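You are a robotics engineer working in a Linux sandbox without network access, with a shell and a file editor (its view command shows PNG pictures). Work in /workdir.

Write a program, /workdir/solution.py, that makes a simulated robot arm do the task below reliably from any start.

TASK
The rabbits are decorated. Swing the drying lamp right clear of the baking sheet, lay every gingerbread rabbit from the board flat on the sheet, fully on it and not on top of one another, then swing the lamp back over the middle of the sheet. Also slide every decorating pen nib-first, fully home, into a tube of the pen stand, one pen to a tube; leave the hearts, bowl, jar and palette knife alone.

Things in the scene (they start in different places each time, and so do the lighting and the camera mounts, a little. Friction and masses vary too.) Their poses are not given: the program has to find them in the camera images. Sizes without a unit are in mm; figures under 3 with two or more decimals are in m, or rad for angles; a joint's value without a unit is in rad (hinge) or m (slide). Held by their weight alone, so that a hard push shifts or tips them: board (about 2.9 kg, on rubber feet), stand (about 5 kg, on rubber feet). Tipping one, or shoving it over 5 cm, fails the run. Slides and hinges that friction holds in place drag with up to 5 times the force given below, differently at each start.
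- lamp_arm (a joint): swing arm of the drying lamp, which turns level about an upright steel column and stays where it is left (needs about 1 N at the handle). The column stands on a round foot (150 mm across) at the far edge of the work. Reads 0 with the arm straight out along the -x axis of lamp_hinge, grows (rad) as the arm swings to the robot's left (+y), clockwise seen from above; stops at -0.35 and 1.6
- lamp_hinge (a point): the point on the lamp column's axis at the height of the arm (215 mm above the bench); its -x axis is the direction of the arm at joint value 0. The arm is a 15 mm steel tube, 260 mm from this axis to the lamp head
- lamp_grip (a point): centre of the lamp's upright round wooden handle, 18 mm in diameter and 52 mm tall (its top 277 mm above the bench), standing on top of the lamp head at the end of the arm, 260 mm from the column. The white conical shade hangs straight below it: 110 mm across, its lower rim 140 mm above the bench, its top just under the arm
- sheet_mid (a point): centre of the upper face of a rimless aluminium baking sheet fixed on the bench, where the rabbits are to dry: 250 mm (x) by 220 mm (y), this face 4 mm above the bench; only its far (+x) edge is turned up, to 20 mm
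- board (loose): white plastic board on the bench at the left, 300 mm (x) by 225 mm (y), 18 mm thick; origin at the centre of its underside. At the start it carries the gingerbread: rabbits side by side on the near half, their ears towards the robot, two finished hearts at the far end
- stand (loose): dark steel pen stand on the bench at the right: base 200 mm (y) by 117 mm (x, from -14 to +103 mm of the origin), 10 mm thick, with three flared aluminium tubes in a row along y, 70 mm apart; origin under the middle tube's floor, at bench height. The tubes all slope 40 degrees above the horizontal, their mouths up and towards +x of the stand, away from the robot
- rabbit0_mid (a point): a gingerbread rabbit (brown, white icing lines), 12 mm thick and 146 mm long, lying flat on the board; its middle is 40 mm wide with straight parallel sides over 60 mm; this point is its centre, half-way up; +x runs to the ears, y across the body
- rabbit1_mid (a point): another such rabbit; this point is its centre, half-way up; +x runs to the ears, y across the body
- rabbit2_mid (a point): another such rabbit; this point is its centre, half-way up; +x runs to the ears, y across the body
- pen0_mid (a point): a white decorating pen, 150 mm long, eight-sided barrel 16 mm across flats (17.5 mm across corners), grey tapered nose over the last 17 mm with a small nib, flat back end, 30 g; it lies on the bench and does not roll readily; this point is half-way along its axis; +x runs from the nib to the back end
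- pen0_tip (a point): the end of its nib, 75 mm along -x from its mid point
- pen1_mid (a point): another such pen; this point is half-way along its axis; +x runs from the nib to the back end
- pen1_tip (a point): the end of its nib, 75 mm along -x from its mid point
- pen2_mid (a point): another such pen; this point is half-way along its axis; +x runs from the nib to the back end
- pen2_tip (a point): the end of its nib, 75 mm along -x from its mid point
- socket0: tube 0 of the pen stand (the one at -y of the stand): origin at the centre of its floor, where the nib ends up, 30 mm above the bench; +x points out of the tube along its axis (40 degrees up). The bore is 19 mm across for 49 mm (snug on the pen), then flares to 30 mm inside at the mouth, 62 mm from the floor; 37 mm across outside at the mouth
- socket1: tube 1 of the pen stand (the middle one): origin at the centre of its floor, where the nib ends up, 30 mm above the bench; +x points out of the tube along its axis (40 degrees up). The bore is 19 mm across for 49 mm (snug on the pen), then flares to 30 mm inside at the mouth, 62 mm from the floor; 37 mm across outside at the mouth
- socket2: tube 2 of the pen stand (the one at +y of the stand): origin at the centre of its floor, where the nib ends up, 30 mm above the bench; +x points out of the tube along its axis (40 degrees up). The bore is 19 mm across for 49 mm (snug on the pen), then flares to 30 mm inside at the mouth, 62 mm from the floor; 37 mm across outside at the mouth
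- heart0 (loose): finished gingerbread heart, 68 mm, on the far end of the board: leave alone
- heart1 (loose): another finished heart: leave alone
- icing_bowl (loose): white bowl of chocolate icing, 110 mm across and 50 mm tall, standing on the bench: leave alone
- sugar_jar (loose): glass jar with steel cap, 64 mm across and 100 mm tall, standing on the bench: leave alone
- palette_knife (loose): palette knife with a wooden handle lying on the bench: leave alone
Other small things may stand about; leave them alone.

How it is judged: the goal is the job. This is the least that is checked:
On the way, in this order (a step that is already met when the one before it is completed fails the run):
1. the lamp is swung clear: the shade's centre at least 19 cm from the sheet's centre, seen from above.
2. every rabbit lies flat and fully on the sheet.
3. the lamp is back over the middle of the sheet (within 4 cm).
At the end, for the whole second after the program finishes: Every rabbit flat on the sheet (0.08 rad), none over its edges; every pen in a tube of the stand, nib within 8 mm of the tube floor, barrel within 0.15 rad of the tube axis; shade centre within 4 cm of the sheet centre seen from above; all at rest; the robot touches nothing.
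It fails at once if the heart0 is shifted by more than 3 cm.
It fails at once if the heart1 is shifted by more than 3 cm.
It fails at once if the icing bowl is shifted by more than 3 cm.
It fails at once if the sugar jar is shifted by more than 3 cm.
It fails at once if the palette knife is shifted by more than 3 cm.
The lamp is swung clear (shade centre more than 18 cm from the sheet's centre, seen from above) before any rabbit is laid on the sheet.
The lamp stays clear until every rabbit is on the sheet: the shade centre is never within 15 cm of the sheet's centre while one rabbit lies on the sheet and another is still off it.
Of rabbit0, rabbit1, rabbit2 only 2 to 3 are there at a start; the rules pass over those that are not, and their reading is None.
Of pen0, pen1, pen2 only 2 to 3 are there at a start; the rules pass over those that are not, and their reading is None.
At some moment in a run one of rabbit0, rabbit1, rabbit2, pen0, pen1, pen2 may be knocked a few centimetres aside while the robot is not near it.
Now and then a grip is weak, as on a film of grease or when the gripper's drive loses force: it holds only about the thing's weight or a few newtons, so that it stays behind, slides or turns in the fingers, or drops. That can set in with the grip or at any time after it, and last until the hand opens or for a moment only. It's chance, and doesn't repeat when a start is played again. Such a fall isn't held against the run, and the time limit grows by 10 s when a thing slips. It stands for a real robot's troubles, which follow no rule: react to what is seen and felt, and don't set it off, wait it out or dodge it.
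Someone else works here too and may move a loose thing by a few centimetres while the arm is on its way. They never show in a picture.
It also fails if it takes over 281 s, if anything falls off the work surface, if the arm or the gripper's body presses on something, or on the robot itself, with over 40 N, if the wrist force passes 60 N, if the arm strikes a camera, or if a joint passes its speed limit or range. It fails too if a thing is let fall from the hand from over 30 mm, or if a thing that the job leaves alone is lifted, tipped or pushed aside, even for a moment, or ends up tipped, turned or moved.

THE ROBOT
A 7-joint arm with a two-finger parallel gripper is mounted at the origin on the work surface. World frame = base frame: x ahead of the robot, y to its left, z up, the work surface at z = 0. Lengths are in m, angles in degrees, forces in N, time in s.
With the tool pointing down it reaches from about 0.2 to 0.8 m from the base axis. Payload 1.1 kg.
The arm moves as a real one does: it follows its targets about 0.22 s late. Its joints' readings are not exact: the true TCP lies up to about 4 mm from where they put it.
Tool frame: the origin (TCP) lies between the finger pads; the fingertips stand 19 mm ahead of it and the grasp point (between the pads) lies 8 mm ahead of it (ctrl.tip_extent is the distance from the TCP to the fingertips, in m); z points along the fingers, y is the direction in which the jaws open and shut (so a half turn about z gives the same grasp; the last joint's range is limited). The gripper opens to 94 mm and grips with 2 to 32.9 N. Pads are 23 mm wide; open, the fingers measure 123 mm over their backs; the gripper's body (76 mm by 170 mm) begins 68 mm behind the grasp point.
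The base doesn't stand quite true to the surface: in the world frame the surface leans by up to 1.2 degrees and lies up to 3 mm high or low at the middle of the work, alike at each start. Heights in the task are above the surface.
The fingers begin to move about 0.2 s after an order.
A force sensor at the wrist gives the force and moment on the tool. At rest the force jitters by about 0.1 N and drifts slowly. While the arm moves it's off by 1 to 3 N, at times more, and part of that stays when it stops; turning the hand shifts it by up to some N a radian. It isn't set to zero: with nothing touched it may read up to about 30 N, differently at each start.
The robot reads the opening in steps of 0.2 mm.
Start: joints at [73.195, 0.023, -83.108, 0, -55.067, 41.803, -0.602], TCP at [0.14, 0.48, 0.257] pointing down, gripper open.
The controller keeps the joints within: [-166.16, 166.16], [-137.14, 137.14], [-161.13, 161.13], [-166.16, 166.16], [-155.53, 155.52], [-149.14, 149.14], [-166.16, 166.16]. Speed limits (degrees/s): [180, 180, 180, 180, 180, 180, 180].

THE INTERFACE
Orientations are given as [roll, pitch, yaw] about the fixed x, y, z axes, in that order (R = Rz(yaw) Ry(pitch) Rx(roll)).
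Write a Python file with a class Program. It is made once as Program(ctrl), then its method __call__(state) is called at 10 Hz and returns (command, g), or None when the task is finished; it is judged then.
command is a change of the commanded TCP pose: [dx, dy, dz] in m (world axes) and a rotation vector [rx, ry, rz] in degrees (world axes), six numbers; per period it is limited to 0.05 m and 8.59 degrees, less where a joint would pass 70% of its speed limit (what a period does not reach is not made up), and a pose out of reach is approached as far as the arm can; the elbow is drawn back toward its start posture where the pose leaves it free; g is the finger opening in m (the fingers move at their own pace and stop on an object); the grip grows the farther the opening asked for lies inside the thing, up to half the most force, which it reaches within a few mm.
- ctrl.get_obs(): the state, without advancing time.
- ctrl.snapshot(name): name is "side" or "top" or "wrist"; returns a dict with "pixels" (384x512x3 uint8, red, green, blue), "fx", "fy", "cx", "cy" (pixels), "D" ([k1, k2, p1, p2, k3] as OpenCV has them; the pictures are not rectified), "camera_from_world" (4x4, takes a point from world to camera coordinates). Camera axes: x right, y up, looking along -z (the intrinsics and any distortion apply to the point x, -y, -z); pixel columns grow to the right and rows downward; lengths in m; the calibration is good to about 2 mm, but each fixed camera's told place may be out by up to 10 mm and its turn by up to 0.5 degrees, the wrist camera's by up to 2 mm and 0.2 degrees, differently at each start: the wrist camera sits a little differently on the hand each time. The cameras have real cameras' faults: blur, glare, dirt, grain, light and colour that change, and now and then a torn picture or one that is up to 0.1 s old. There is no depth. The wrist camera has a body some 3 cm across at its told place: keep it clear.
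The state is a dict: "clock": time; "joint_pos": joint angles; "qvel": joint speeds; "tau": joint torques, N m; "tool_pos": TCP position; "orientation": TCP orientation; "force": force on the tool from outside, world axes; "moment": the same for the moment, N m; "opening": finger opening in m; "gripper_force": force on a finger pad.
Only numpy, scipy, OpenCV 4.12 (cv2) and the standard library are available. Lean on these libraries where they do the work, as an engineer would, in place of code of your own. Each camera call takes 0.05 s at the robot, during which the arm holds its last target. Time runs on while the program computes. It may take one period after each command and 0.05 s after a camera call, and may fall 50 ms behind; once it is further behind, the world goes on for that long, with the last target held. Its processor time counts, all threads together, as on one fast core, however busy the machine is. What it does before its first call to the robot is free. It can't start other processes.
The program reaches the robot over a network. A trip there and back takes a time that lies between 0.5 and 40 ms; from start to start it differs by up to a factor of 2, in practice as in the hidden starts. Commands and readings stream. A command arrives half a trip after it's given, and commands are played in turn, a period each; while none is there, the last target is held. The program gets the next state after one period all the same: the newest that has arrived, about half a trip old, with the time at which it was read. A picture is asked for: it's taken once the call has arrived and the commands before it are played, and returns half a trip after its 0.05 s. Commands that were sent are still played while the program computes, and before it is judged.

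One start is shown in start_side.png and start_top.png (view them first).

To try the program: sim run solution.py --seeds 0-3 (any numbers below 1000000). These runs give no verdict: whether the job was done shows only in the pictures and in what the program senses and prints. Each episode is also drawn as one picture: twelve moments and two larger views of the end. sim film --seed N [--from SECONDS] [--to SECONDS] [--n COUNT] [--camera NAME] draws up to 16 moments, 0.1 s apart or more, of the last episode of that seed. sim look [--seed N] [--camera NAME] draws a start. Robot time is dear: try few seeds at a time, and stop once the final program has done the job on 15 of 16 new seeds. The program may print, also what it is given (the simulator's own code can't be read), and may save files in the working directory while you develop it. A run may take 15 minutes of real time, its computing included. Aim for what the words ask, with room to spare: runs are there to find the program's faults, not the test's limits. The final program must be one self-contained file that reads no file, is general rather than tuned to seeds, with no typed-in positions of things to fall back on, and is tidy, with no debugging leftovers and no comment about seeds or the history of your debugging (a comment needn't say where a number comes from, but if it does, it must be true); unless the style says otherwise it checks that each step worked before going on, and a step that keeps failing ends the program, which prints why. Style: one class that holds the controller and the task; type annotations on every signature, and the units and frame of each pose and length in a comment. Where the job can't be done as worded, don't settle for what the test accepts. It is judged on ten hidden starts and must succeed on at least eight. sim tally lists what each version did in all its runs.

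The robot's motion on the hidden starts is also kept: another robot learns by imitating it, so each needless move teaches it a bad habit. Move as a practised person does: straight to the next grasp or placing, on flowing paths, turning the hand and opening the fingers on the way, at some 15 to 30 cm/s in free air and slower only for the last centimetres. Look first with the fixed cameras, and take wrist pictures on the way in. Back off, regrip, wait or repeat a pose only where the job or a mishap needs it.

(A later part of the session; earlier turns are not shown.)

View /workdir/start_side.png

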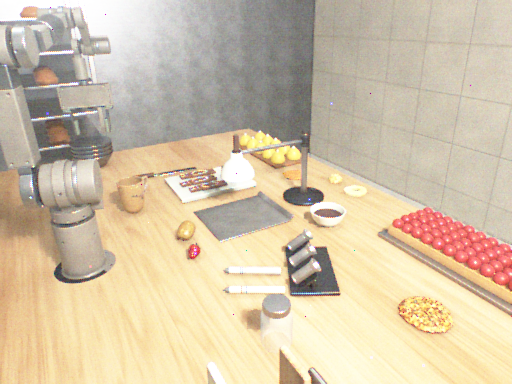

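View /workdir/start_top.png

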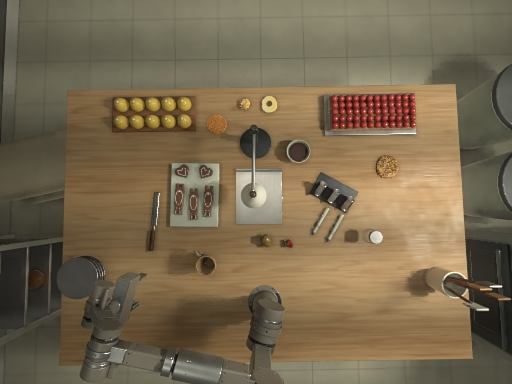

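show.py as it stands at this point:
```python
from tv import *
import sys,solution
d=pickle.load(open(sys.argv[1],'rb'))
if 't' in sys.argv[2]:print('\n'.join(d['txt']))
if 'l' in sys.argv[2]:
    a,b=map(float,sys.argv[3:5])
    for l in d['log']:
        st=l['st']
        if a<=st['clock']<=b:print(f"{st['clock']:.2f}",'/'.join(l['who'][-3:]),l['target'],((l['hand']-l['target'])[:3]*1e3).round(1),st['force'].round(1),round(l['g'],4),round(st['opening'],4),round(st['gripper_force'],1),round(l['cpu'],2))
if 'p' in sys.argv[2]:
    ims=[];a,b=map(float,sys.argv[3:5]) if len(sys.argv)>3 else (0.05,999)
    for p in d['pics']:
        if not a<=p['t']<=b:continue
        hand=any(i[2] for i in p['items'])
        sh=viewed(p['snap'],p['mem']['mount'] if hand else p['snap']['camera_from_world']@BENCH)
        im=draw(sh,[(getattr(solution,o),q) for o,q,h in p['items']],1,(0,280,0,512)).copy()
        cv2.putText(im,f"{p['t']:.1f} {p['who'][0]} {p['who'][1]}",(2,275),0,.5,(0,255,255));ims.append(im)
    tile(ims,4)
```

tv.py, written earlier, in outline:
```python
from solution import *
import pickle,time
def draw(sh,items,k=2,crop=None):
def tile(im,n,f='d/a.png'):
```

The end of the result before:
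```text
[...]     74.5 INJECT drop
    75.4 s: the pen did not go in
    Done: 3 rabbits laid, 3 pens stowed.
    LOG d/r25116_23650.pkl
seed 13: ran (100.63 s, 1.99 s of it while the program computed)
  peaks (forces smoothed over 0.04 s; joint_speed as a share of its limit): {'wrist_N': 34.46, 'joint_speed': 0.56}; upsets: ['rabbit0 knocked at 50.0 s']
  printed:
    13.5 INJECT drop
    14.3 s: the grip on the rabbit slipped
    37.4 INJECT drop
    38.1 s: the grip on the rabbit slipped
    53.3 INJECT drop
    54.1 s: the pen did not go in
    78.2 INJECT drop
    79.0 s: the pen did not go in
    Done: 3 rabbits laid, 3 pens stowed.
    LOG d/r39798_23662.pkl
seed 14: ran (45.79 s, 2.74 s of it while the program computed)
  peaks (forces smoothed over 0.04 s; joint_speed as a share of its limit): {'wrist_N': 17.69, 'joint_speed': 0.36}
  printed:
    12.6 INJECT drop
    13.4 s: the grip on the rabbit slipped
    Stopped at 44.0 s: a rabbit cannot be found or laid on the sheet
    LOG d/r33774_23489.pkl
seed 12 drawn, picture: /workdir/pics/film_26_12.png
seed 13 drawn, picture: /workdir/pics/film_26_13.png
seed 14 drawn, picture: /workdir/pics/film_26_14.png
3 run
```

```bash
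cd /workdir && python3 show.py d/r33774_23489.pkl t | sed 's/np.float64//g;s/array//g' | head -20; python3 show.py d/r33774_23489.pkl p 9 22; cp d/a.png d/b.png; python3 show.py d/r25116_23650.pkl t | sed 's/np.float64//g;s/array//g'; python3 show.py d/r25116_23650.pkl p 9 100
```

View /workdir/d/b.png

View /workdir/d/a.png

```text
0.0 rabbits [(([0.4799, 0.4091, 0.024 , 3.1367, 0.    ]), 0.91), (([0.4775, 0.2662, 0.024 , 3.0714, 0.    ]), 0.91), (([0.4716, 0.3416, 0.024 , 3.2375, 0.    ]), 0.9)] board [0.4982 0.3377 0.     0.0196 0.    ]
0.0 pens [(([ 0.41  , -0.1942,  0.008 , -0.5358,  0.    ]), 0.83), (([ 0.3303, -0.3311,  0.008 , -0.3179,  0.    ]), 0.82)]
3.5 lamp [ 0.7709  0.0234 -0.0012 -0.0556  0.    ] sheet [ 0.5116  0.0245 -0.0007  0.0258  0.    ] goal -1.2543979335038786
4.8 lower 0.0
10.1 rabbits [(([0.4736, 0.3326, 0.0233, 3.2065, 0.    ]), 1.0), (([0.4769, 0.2562, 0.0233, 3.0498, 0.    ]), 0.99), (([0.4802, 0.3994, 0.0233, 3.126 , 0.    ]), 0.96)] board [ 0.4948  0.3277 -0.0007  0.0076  0.    ]
10.1 plan [ 0.4769  0.2562  0.0318 -0.0918  0.    ] 0.056 0.0209
10.1 plan [0.4737 0.3315 0.0318 0.0649 0.    ] 0.0537 0.0114
10.1 plan [ 0.4803  0.4007  0.0318 -0.0156  0.    ] 0.0534 0.0108
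11.6 lower 0.0
13.4 lower None
15.6 rabbits [(([0.4742, 0.333 , 0.0233, 3.2069, 0.    ]), 0.99), (([0.4808, 0.3993, 0.0233, 3.1321, 0.    ]), 0.97)] board [ 0.499   0.3278 -0.0007  0.0077  0.    ]
17.6 rabbits [(([0.4734, 0.3317, 0.0227, 3.2102, 0.    ]), 0.98), (([0.4801, 0.3983, 0.0227, 3.1323, 0.    ]), 0.98)] board [ 0.499   0.3273 -0.0013  0.0101  0.    ]
17.6 plan [0.4735 0.3305 0.0312 0.0686 0.    ] 0.0537 0.0113
17.6 plan [ 0.4801  0.3996  0.0312 -0.0093  0.    ] 0.0534 0.0107
19.8 lower 0.0
22.8 lower 0.0
23.0 rabbits [(([ 0.5126, -0.0429,  0.0093,  3.1747,  0.    ]), 0.96)] board [ 0.499   0.3273 -0.0013  0.0101  0.    ]
25.6 rabbits [(([0.4798, 0.3976, 0.023 , 3.1368, 0.    ]), 0.99)] board [ 0.499   0.3272 -0.001   0.0092  0.    ]
25.6 plan [ 0.4798  0.3976  0.0315 -0.0048  0.    ] 0.056 0.0655
27.1 lower 0.0
0.0 rabbits [(([0.5038, 0.3196, 0.024 , 3.1724, 0.    ]), 0.94), (([0.4811, 0.2524, 0.024 , 3.0881, 0.    ]), 0.89), (([0.5076, 0.3961, 0.024 , 2.941 , 0.    ]), 0.87)] board [ 0.5206  0.3212  0.     -0.0427  0.    ]
0.0 pens [(([ 0.3494, -0.2341,  0.008 , -0.6544,  0.    ]), 0.85), (([ 0.383 , -0.17  ,  0.008 , -0.4209,  0.    ]), 0.84), (([ 0.3049, -0.299 ,  0.008 , -0.3763,  0.    ]), 0.84)]
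3.5 lamp [ 0.746   0.036  -0.0001  0.0516  0.    ] sheet [ 0.4774  0.0523  0.0007 -0.0005  0.    ] goal -1.5008968682092385
4.8 lower 0.0
10.9 rabbits [(([0.4801, 0.2424, 0.0242, 3.0823, 0.    ]), 0.99), (([0.5035, 0.3105, 0.0242, 3.1519, 0.    ]), 0.98), (([0.5075, 0.3878, 0.0242, 2.9298, 0.    ]), 0.94)] board [ 0.5181  0.3118  0.0002 -0.0472  0.    ]
10.9 plan [ 0.48    0.2417  0.0327 -0.0593  0.    ] 0.0544 0.0128
10.9 plan [0.5035 0.311  0.0327 0.0103 0.    ] 0.0549 0.0139
10.9 plan [ 0.5075  0.3878  0.0327 -0.2118  0.    ] 0.056 0.0207
12.5 lower 0.0
14.7 lower None
17.0 rabbits [(([0.482 , 0.0691, 0.0107, 3.1013, 0.    ]), 0.99), (([0.5075, 0.3879, 0.0242, 2.9334, 0.    ]), 0.97), (([0.5728, 0.3176, 0.0242, 3.0906, 0.    ]), 0.95)] board [ 0.5199  0.3118  0.0002 -0.0463  0.    ]
19.0 rabbits [(([0.4829, 0.0693, 0.0107, 3.0975, 0.    ]), 0.99)] board [ 0.5199  0.313   0.0002 -0.0511  0.    ]
19.0 plan [ 0.4829  0.0693  0.0192 -0.044   0.    ] 0.056 0.0655
21.2 lower 0.0
23.2 lower 0.0
23.4 rabbits [(([ 0.4763, -0.0144,  0.0107,  3.1478,  0.    ]), 0.96)] board [ 0.5199  0.313   0.0002 -0.0511  0.    ]
25.9 rabbits [(([0.5075, 0.388 , 0.0242, 2.9336, 0.    ]), 0.97), (([ 0.4754, -0.0144,  0.0107,  3.1474,  0.    ]), 0.97), (([0.5729, 0.3176, 0.0242, 3.0904, 0.    ]), 0.95)] board [ 0.5199  0.3118  0.0002 -0.0465  0.    ]
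28.0 rabbits [(([0.5053, 0.3878, 0.0236, 2.9361, 0.    ]), 0.99), (([0.5719, 0.3168, 0.0236, 3.088 , 0.    ]), 0.89)] board [ 0.5204  0.3121 -0.0004 -0.0467  0.    ]
28.0 plan [ 0.5638  0.3142  0.0321 -0.0536  0.    ] 0.05 0.004
28.0 plan [ 0.5053  0.3879  0.0321 -0.2055  0.    ] 0.0559 0.0158
29.6 lower 0.0
32.4 lower 0.0
32.6 rabbits [(([0.4786, 0.0519, 0.0107, 3.1436, 0.    ]), 0.97)] board [ 0.5204  0.3121 -0.0004 -0.0467  0.    ]
34.5 rabbits [(([0.5719, 0.3168, 0.0235, 3.0884, 0.    ]), 0.9)] board [ 0.5202  0.312  -0.0005 -0.0463  0.    ]
34.5 plan [ 0.5569  0.3176  0.032  -0.0531  0.    ] 0.056 0.0108
35.9 lower 0.0
38.1 lower None
40.1 rabbits [(([0.4776, 0.0518, 0.0107, 3.1458, 0.    ]), 0.97), (([ 0.4753, -0.0145,  0.0107,  3.1459,  0.    ]), 0.96), (([0.4965, 0.1525, 0.0107, 3.1208, 0.    ]), 0.8)] board [ 0.5199  0.3119 -0.0005 -0.0466  0.    ]
42.1 rabbits [(([0.478 , 0.0515, 0.0107, 3.1604, 0.    ]), 0.94), (([0.4969, 0.1523, 0.0107, 3.1207, 0.    ]), 0.93)] board [ 0.5199  0.3124 -0.0005 -0.0487  0.    ]
42.1 plan [ 0.4969  0.1517  0.0192 -0.0209  0.    ] 0.0549 0.0139
44.1 lower 0.0
45.9 lower 0.0
46.1 rabbits [(([0.4764, 0.1179, 0.0107, 3.1466, 0.    ]), 0.96)] board [ 0.5199  0.3124 -0.0005 -0.0487  0.    ]
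48.4 stand True [ 0.4409 -0.287   0.0005 -0.544   0.    ] 0.93
48.4 pens [(([ 0.3504, -0.2427,  0.0085, -0.661 ,  0.    ]), 0.98), (([ 0.3848, -0.1785,  0.0085, -0.4296,  0.    ]), 0.94)]
50.0 stand False [ 0.4409 -0.287   0.0005 -0.544   0.    ] 0.98
50.0 pens [(([ 0.3844, -0.1781,  0.0085, -0.4249,  0.    ]), 0.94), (([ 0.3504, -0.2419,  0.0085, -0.6659,  0.    ]), 0.93), (([ 0.3052, -0.307 ,  0.0085, -0.3844,  0.    ]), 0.93)]
51.8 stand True [ 0.4409 -0.2869  0.0004 -0.5433  0.    ] 0.93
51.8 pens [(([ 0.3504, -0.2424,  0.0084, -0.6681,  0.    ]), 1.0), (([ 0.3051, -0.3086,  0.0084, -0.369 ,  0.    ]), 1.0), (([ 0.3847, -0.1785,  0.0084, -0.4234,  0.    ]), 0.94)]
51.8 plan [ 0.3965 -0.1838  0.0149 -0.4234  0.    ] 0.032 0.0426
51.8 plan [ 0.3607 -0.2504  0.0149 -0.6681  0.    ] 0.032 0.0433
51.8 plan [ 0.3172 -0.3133  0.0149 -0.369   0.    ] 0.032 0.0449
53.7 lower 0.0
54.7 held [-0.0132 -0.     -0.0075  0.      0.    ] [-0.0142  0.     -0.0075  0.      0.    ]
57.4 stand True [ 0.4418 -0.2863  0.0006 -0.5422  0.    ] 1.0
57.4 occ 0.07 0.27
57.4 occ 0.0 0.07
57.4 occ -0.07 0.26
57.4 pens [(([ 0.4104, -0.1449,  0.0086, -0.3013,  0.    ]), 1.0), (([ 0.3508, -0.2413,  0.0086, -0.6638,  0.    ]), 1.0)]
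59.0 stand False [ 0.4418 -0.2863  0.0006 -0.5422  0.    ] 0.99
59.0 pens [(([ 0.4102, -0.1454,  0.0086, -0.3048,  0.    ]), 0.95), (([ 0.3505, -0.2418,  0.0086, -0.6649,  0.    ]), 0.94), (([ 0.3052, -0.307 ,  0.0086, -0.3858,  0.    ]), 0.93)]
60.8 stand True [ 0.4406 -0.2868  0.0005 -0.5432  0.    ] 0.92
60.8 pens [(([ 0.3496, -0.2429,  0.0085, -0.6497,  0.    ]), 1.0), (([ 0.41  , -0.1458,  0.0085, -0.3018,  0.    ]), 0.93)]
60.8 plan [ 0.4224 -0.1497  0.015  -0.3018  0.    ] 0.032 0.0498
60.8 plan [ 0.36   -0.2508  0.015  -0.6497  0.    ] 0.032 0.0442
63.3 lower 0.0
64.3 held [-0.0132 -0.     -0.0075  0.      0.    ] [-0.0132  0.     -0.0075  0.      0.    ]
65.7 held [-0.0132 -0.     -0.0075  0.      0.    ] [-0.0112 -0.0002 -0.0075  0.      0.    ]
68.3 insert True offset [0.0028 0.0006 0.0007] peakF 6.6
68.6 seated True [ 0.003   0.0004 -0.0015] 1.0
70.5 stand True [ 0.4415 -0.2869  0.0006 -0.545   0.    ] 0.92
70.5 pens [(([ 0.3513, -0.2423,  0.0086, -0.6637,  0.    ]), 0.97), (([ 0.306 , -0.3074,  0.0086, -0.3869,  0.    ]), 0.95)]
70.5 plan [ 0.3615 -0.2503  0.0151 -0.6637  0.    ] 0.032 0.0417
70.5 plan [ 0.318  -0.3123  0.0151 -0.3869  0.    ] 0.032 0.0444
72.3 lower 0.0
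73.3 held [-0.0131 -0.     -0.0075  0.      0.    ] [-0.0121  0.     -0.0075  0.      0.    ]
74.7 held [-0.0131 -0.     -0.0075  0.      0.    ] [-0.0121 -0.0001 -0.0075  0.      0.    ]
75.4 held [-0.0121 -0.0001 -0.0075  0.      0.    ] None
75.4 insert False offset [ 0.0644  0.0004 -0.0008] peakF 2.6
77.8 stand True [ 0.4417 -0.2862  0.0007 -0.5429  0.    ] 0.92
77.8 occ 0.0 0.67
77.8 occ -0.07 0.23
77.8 pens [(([ 0.3216, -0.3127,  0.0087,  2.7532,  0.    ]), 0.75)]
79.5 stand True [ 0.4422 -0.2869  0.0007 -0.5436  0.    ] 0.85
79.5 pens [(([ 0.3068, -0.3071,  0.0087, -0.3859,  0.    ]), 1.0)]
79.5 plan [ 0.3188 -0.312   0.0152 -0.3859  0.    ] 0.032 0.0479
82.1 lower 0.0
83.1 held [-0.0131 -0.     -0.0075  0.      0.    ] [-0.0141  0.0001 -0.0075  0.      0.    ]
84.5 held [-0.0131 -0.     -0.0075  0.      0.    ] [-0.0111 -0.0001 -0.0075  0.      0.    ]
87.1 insert True offset [ 0.0028 -0.0003  0.001 ] peakF 6.0
87.4 seated True [ 0.0034 -0.0003 -0.0023] 0.99
91.2 lower 0.0
91.2 rabbits [(([ 0.4735, -0.0126,  0.0107,  3.1373,  0.    ]), 0.93), (([0.4754, 0.1187, 0.0107, 3.14  , 0.    ]), 0.9), (([0.4761, 0.0528, 0.0107, 3.154 , 0.    ]), 0.9)] board [ 0.5199  0.3124 -0.0005 -0.0487  0.    ]
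91.2 occ 0.07 1.0
91.2 occ 0.0 0.94
91.2 occ -0.07 1.0
91.2 lamp [ 0.746   0.036  -0.0001 -1.5009  0.    ] sheet [ 0.4765  0.0519  0.0007 -0.0009  0.    ] goal -0.059033470316538064
95.5 side 0.999
```

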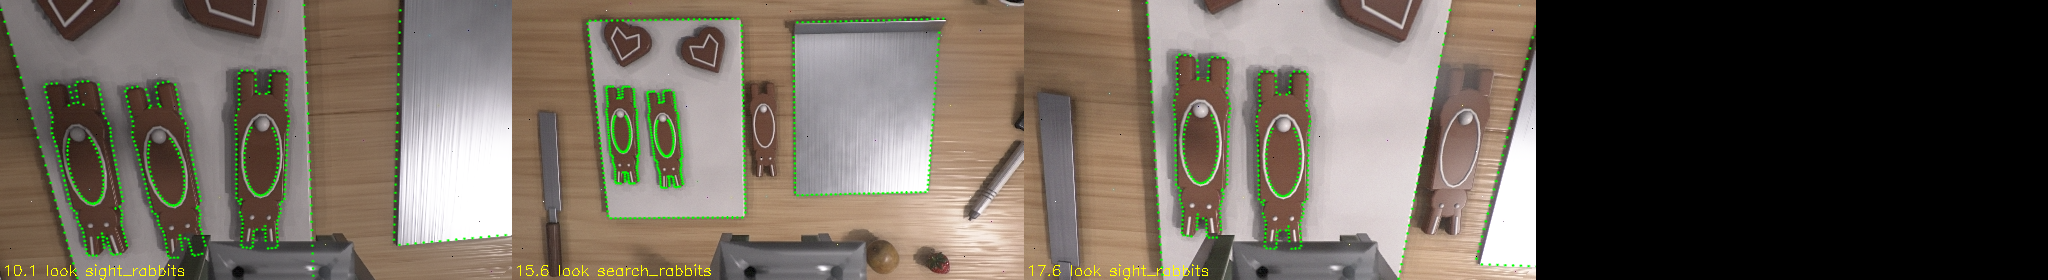

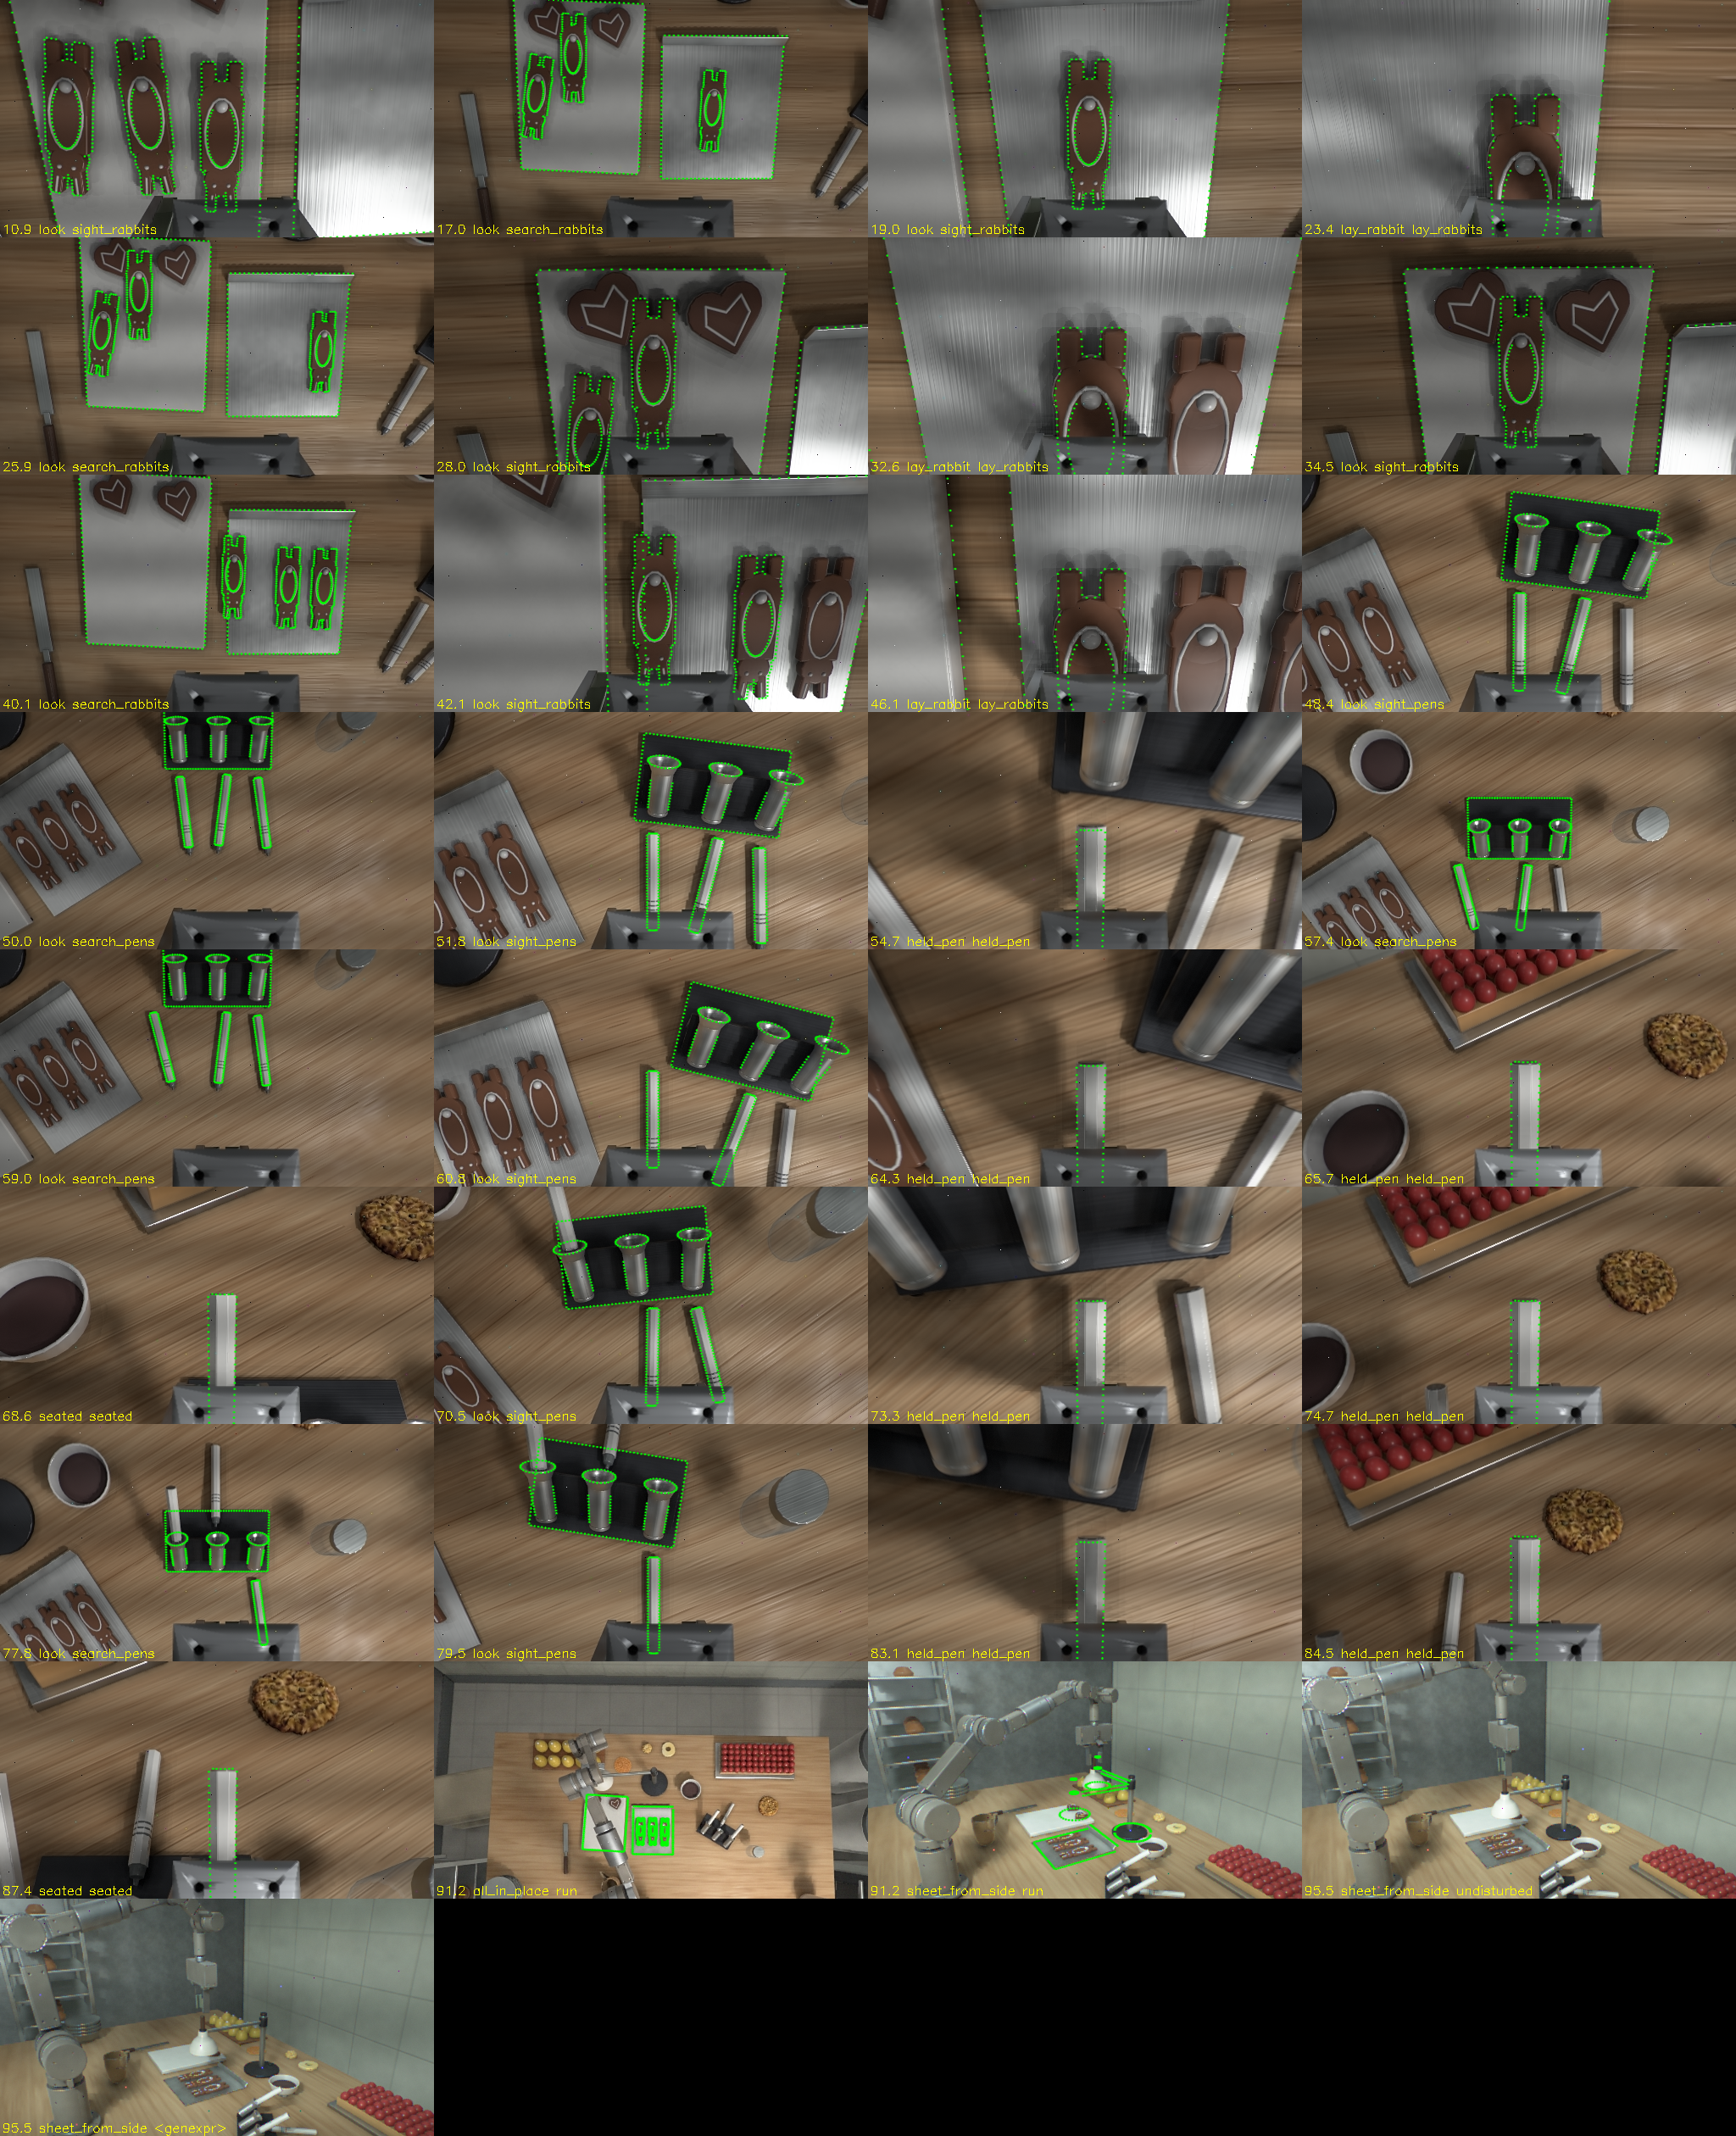

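```bash
cd /workdir && cat > pk.py <<'E'
from tv import *
import sys
for f in sys.argv[1:]:
    L=pickle.load(open(f,'rb'))['log'];F=np.array([l['st']['force'] for l in L]);n=np.linalg.norm(F-F[0],axis=1)
    print(f,[(round(L[i]['st']['clock'],1),L[i]['who'][-3],round(n[i])) for i in range(1,len(n)-1) if n[i]>13 and n[i]>=n[max(i-5,0):i+6].max() and len(L[i]['who'])>2])
E
python3 pk.py d/r25116_23650.pkl d/r39798_23662.pkl| sed 's/np.float64//g'; python3 show.py d/r39798_23662.pkl t | sed 's/np.float64//g;s/array//g'; python3 show.py d/r39798_23662.pkl p 9 96
```

View /workdir/d/a.png

```text
d/r25116_23650.pkl [(6.8, 'swing_lamp', 16), (38.3, 'search_rabbits', 37), (93.2, 'swing_lamp', 14)]
d/r39798_23662.pkl [(6.0, 'swing_lamp', 14), (7.9, 'swing_lamp', 13), (38.4, 'search_rabbits', 34), (96.6, 'swing_lamp', 16)]
0.0 rabbits [(([0.5214, 0.4047, 0.024 , 3.1867, 0.    ]), 0.94), (([0.5056, 0.2633, 0.024 , 3.1068, 0.    ]), 0.92), (([0.4995, 0.3346, 0.024 , 3.0102, 0.    ]), 0.91)] board [ 0.5399  0.3292  0.     -0.0411  0.    ]
0.0 pens [(([ 0.4099, -0.1921,  0.008 , -0.243 ,  0.    ]), 0.82), (([ 0.3718, -0.2603,  0.008 , -0.4668,  0.    ]), 0.82), (([ 0.3453, -0.3318,  0.008 , -0.3037,  0.    ]), 0.78)]
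3.6 lamp [0.7743 0.0323 0.0003 0.2216 0.    ] sheet [0.5276 0.0435 0.0004 0.0095 0.    ] goal -1.3950709885928296
4.8 lower 0.0
10.9 rabbits [(([0.4877, 0.322 , 0.0234, 3.    , 0.    ]), 1.0), (([0.4939, 0.251 , 0.0234, 3.0986, 0.    ]), 0.99), (([0.5109, 0.3935, 0.0234, 3.169 , 0.    ]), 0.94)] board [ 0.5288  0.3164 -0.0006 -0.0482  0.    ]
10.9 plan [ 0.4939  0.2505  0.0319 -0.043   0.    ] 0.0549 0.0138
10.9 plan [ 0.4877  0.322   0.0319 -0.1416  0.    ] 0.055 0.015
10.9 plan [0.5109 0.3935 0.0319 0.0274 0.    ] 0.056 0.018
12.4 lower 0.0
14.3 lower None
16.6 rabbits [(([0.4883, 0.3217, 0.0234, 2.9995, 0.    ]), 0.98), (([0.5116, 0.3929, 0.0234, 3.1769, 0.    ]), 0.97), (([0.5107, 0.1573, 0.0064, 3.0931, 0.    ]), 0.74)] board [ 0.5292  0.3158 -0.0006 -0.0481  0.    ]
18.6 rabbits [(([0.5099, 0.1576, 0.0064, 3.1105, 0.    ]), 0.91)] board [ 0.5292  0.3172 -0.0006 -0.0507  0.    ]
18.6 plan [ 0.5099  0.1569  0.0149 -0.031   0.    ] 0.0546 0.0132
20.6 lower 0.0
23.0 lower 0.0
23.2 rabbits [(([ 0.5262, -0.0237,  0.0104,  3.1389,  0.    ]), 0.92)] board [ 0.5292  0.3172 -0.0006 -0.0507  0.    ]
25.7 rabbits [(([0.4883, 0.3218, 0.0234, 3.0003, 0.    ]), 0.98), (([0.5115, 0.3931, 0.0234, 3.1781, 0.    ]), 0.97), (([ 0.5266, -0.0259,  0.0104,  3.1495,  0.    ]), 0.97)] board [ 0.5292  0.3159 -0.0006 -0.0473  0.    ]
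27.8 rabbits [(([0.4871, 0.3214, 0.023 , 3.0021, 0.    ]), 0.99), (([0.5105, 0.3929, 0.023 , 3.1748, 0.    ]), 0.98)] board [ 0.5292  0.3162 -0.001  -0.0481  0.    ]
27.8 plan [ 0.4871  0.3211  0.0315 -0.1395  0.    ] 0.0555 0.0149
27.8 plan [0.5105 0.3929 0.0315 0.0332 0.    ] 0.056 0.0178
29.2 lower 0.0
31.8 lower 0.0
32.0 rabbits [(([0.5258, 0.0419, 0.0104, 3.1534, 0.    ]), 0.97)] board [ 0.5292  0.3162 -0.001  -0.0481  0.    ]
34.3 rabbits [(([0.5105, 0.3919, 0.024 , 3.1774, 0.    ]), 0.99)] board [ 0.5292  0.316  -0.     -0.0481  0.    ]
34.3 plan [0.5105 0.3919 0.0325 0.0358 0.    ] 0.056 0.0655
35.8 lower 0.0
38.1 lower None
40.2 rabbits [(([0.5259, 0.0405, 0.0104, 3.1551, 0.    ]), 0.99), (([ 0.5264, -0.0259,  0.0104,  3.1518,  0.    ]), 0.98), (([0.5258, 0.1483, 0.0104, 3.0593, 0.    ]), 0.81)] board [ 0.529   0.3156 -0.     -0.0485  0.    ]
42.2 rabbits [(([0.5257, 0.1489, 0.0104, 3.0602, 0.    ]), 0.95), (([0.5257, 0.0409, 0.0104, 3.1586, 0.    ]), 0.94)] board [ 0.529   0.3172  0.     -0.0501  0.    ]
42.2 plan [ 0.5257  0.1489  0.0189 -0.0814  0.    ] 0.056 0.0208
44.3 lower 0.0
46.2 lower 0.0
46.4 rabbits [(([0.5243, 0.1078, 0.0104, 3.1503, 0.    ]), 0.98)] board [ 0.529   0.3172  0.     -0.0501  0.    ]
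48.8 stand True [ 0.4639 -0.3076  0.0004 -0.4562  0.    ] 0.91
48.8 pens [(([ 0.3621, -0.2688,  0.0084, -0.4682,  0.    ]), 0.99), (([ 0.3338, -0.3382,  0.0084, -0.3491,  0.    ]), 0.99), (([ 0.4008, -0.2004,  0.0084, -0.2469,  0.    ]), 0.96)]
48.8 plan [ 0.4134 -0.2036  0.0149 -0.2469  0.    ] 0.032 0.0454
48.8 plan [ 0.3737 -0.2747  0.0149 -0.4682  0.    ] 0.032 0.0416
48.8 plan [ 0.346  -0.3427  0.0149 -0.3491  0.    ] 0.032 0.0292
50.7 lower 0.0
51.7 held [-0.0132 -0.     -0.0075  0.      0.    ] [-0.0132 -0.0012 -0.0075  0.      0.    ]
53.1 held [-0.0132 -0.     -0.0075  0.      0.    ] [-0.0112 -0.0014 -0.0075  0.      0.    ]
54.1 held [-0.0112 -0.0014 -0.0075  0.      0.    ] None
54.1 insert False offset [0.0537 0.0006 0.0003] peakF 3.1
56.7 stand True [ 0.464  -0.3071  0.0004 -0.4562  0.    ] 1.0
56.7 occ 0.07 0.25
56.7 occ 0.0 0.03
56.7 occ -0.07 0.2
56.7 pens [(([ 0.3335, -0.3388,  0.0084, -0.3181,  0.    ]), 1.0), (([ 0.6583, -0.3258,  0.0084, -0.4442,  0.    ]), 0.93)]
58.3 stand False [ 0.464  -0.3071  0.0004 -0.4562  0.    ] 0.98
58.3 pens [(([ 0.3621, -0.2687,  0.0084, -0.4656,  0.    ]), 0.93), (([ 0.3333, -0.3394,  0.0084, -0.3192,  0.    ]), 0.93)]
60.8 stand False [ 0.464  -0.3071  0.0004 -0.4562  0.    ] 0.0
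60.8 pens [(([ 0.6588, -0.3251,  0.0084, -0.4411,  0.    ]), 0.97)]
60.8 plan [ 0.6705 -0.3307  0.0149 -0.4411  0.    ] 0.032 0.0758
63.3 lower 0.0
64.3 held [-0.0132 -0.     -0.0075  0.      0.    ] [-0.0132 -0.0012 -0.0075  0.      0.    ]
66.9 held [-0.0132 -0.     -0.0075  0.      0.    ] [-0.0112 -0.0013 -0.0075  0.      0.    ]
69.6 insert True offset [0.0026 0.0004 0.001 ] peakF 6.2
69.9 seated True [ 0.0029  0.0003 -0.0014] 1.0
72.3 stand False [ 0.464  -0.3071  0.0004 -0.4562  0.    ] 0.95
72.3 pens [(([ 0.3333, -0.3395,  0.0084, -0.3199,  0.    ]), 0.93), (([ 0.3621, -0.2687,  0.0084, -0.4671,  0.    ]), 0.93)]
74.1 stand True [ 0.4642 -0.3073  0.0003 -0.4563  0.    ] 0.89
74.1 pens [(([ 0.3627, -0.2684,  0.0083, -0.4671,  0.    ]), 0.97), (([ 0.3337, -0.3392,  0.0083, -0.3196,  0.    ]), 0.95)]
74.1 plan [ 0.3743 -0.2742  0.0148 -0.4671  0.    ] 0.032 0.0425
74.1 plan [ 0.3461 -0.3433  0.0148 -0.3196  0.    ] 0.032 0.0286
76.0 lower 0.0
77.0 held [-0.0131 -0.     -0.0075  0.      0.    ] [-0.0131 -0.0012 -0.0075  0.      0.    ]
78.4 held [-0.0131 -0.     -0.0075  0.      0.    ] [-0.0111 -0.0013 -0.0075  0.      0.    ]
79.0 held [-0.0111 -0.0013 -0.0075  0.      0.    ] None
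79.0 insert False offset [ 0.0719  0.0018 -0.0011] peakF 4.3
81.4 stand True [ 0.4642 -0.3071  0.0003 -0.4572  0.    ] 0.91
81.4 occ 0.0 0.72
81.4 occ -0.07 0.22
81.4 pens [(([ 0.3334, -0.3387,  0.0083, -0.3198,  0.    ]), 1.0)]
83.2 stand True [ 0.465  -0.3074  0.0003 -0.4564  0.    ] 0.85
83.2 pens [(([ 0.3347, -0.339 ,  0.0083, -0.3202,  0.    ]), 0.95)]
83.2 plan [ 0.347  -0.3431  0.0148 -0.3202  0.    ] 0.032 0.0291
85.7 lower 0.0
86.7 held [-0.0131 -0.     -0.0075  0.      0.    ] [-0.0131 -0.0012 -0.0075  0.      0.    ]
88.1 held [-0.0131 -0.     -0.0075  0.      0.    ] [-0.0111 -0.0013 -0.0075  0.      0.    ]
90.7 insert True offset [0.0029 0.0002 0.0012] peakF 8.1
91.0 seated True [ 0.0013  0.0003 -0.002 ] 0.98
94.9 lower 0.0
94.9 rabbits [(([0.5223, 0.1075, 0.0104, 3.1585, 0.    ]), 0.86), (([0.5301, 0.0033, 0.0104, 3.1555, 0.    ]), 0.83), (([0.5259, 0.0559, 0.0104, 3.2556, 0.    ]), 0.78)] board [ 0.529   0.3172  0.     -0.0501  0.    ]
94.9 occ 0.07 1.0
94.9 occ 0.0 0.9
94.9 occ -0.07 1.0
94.9 lamp [ 0.7743  0.0323  0.0003 -1.3951  0.    ] sheet [0.5256 0.0428 0.0004 0.0107 0.    ] goal -0.042016096797383835
99.0 side 0.998
```

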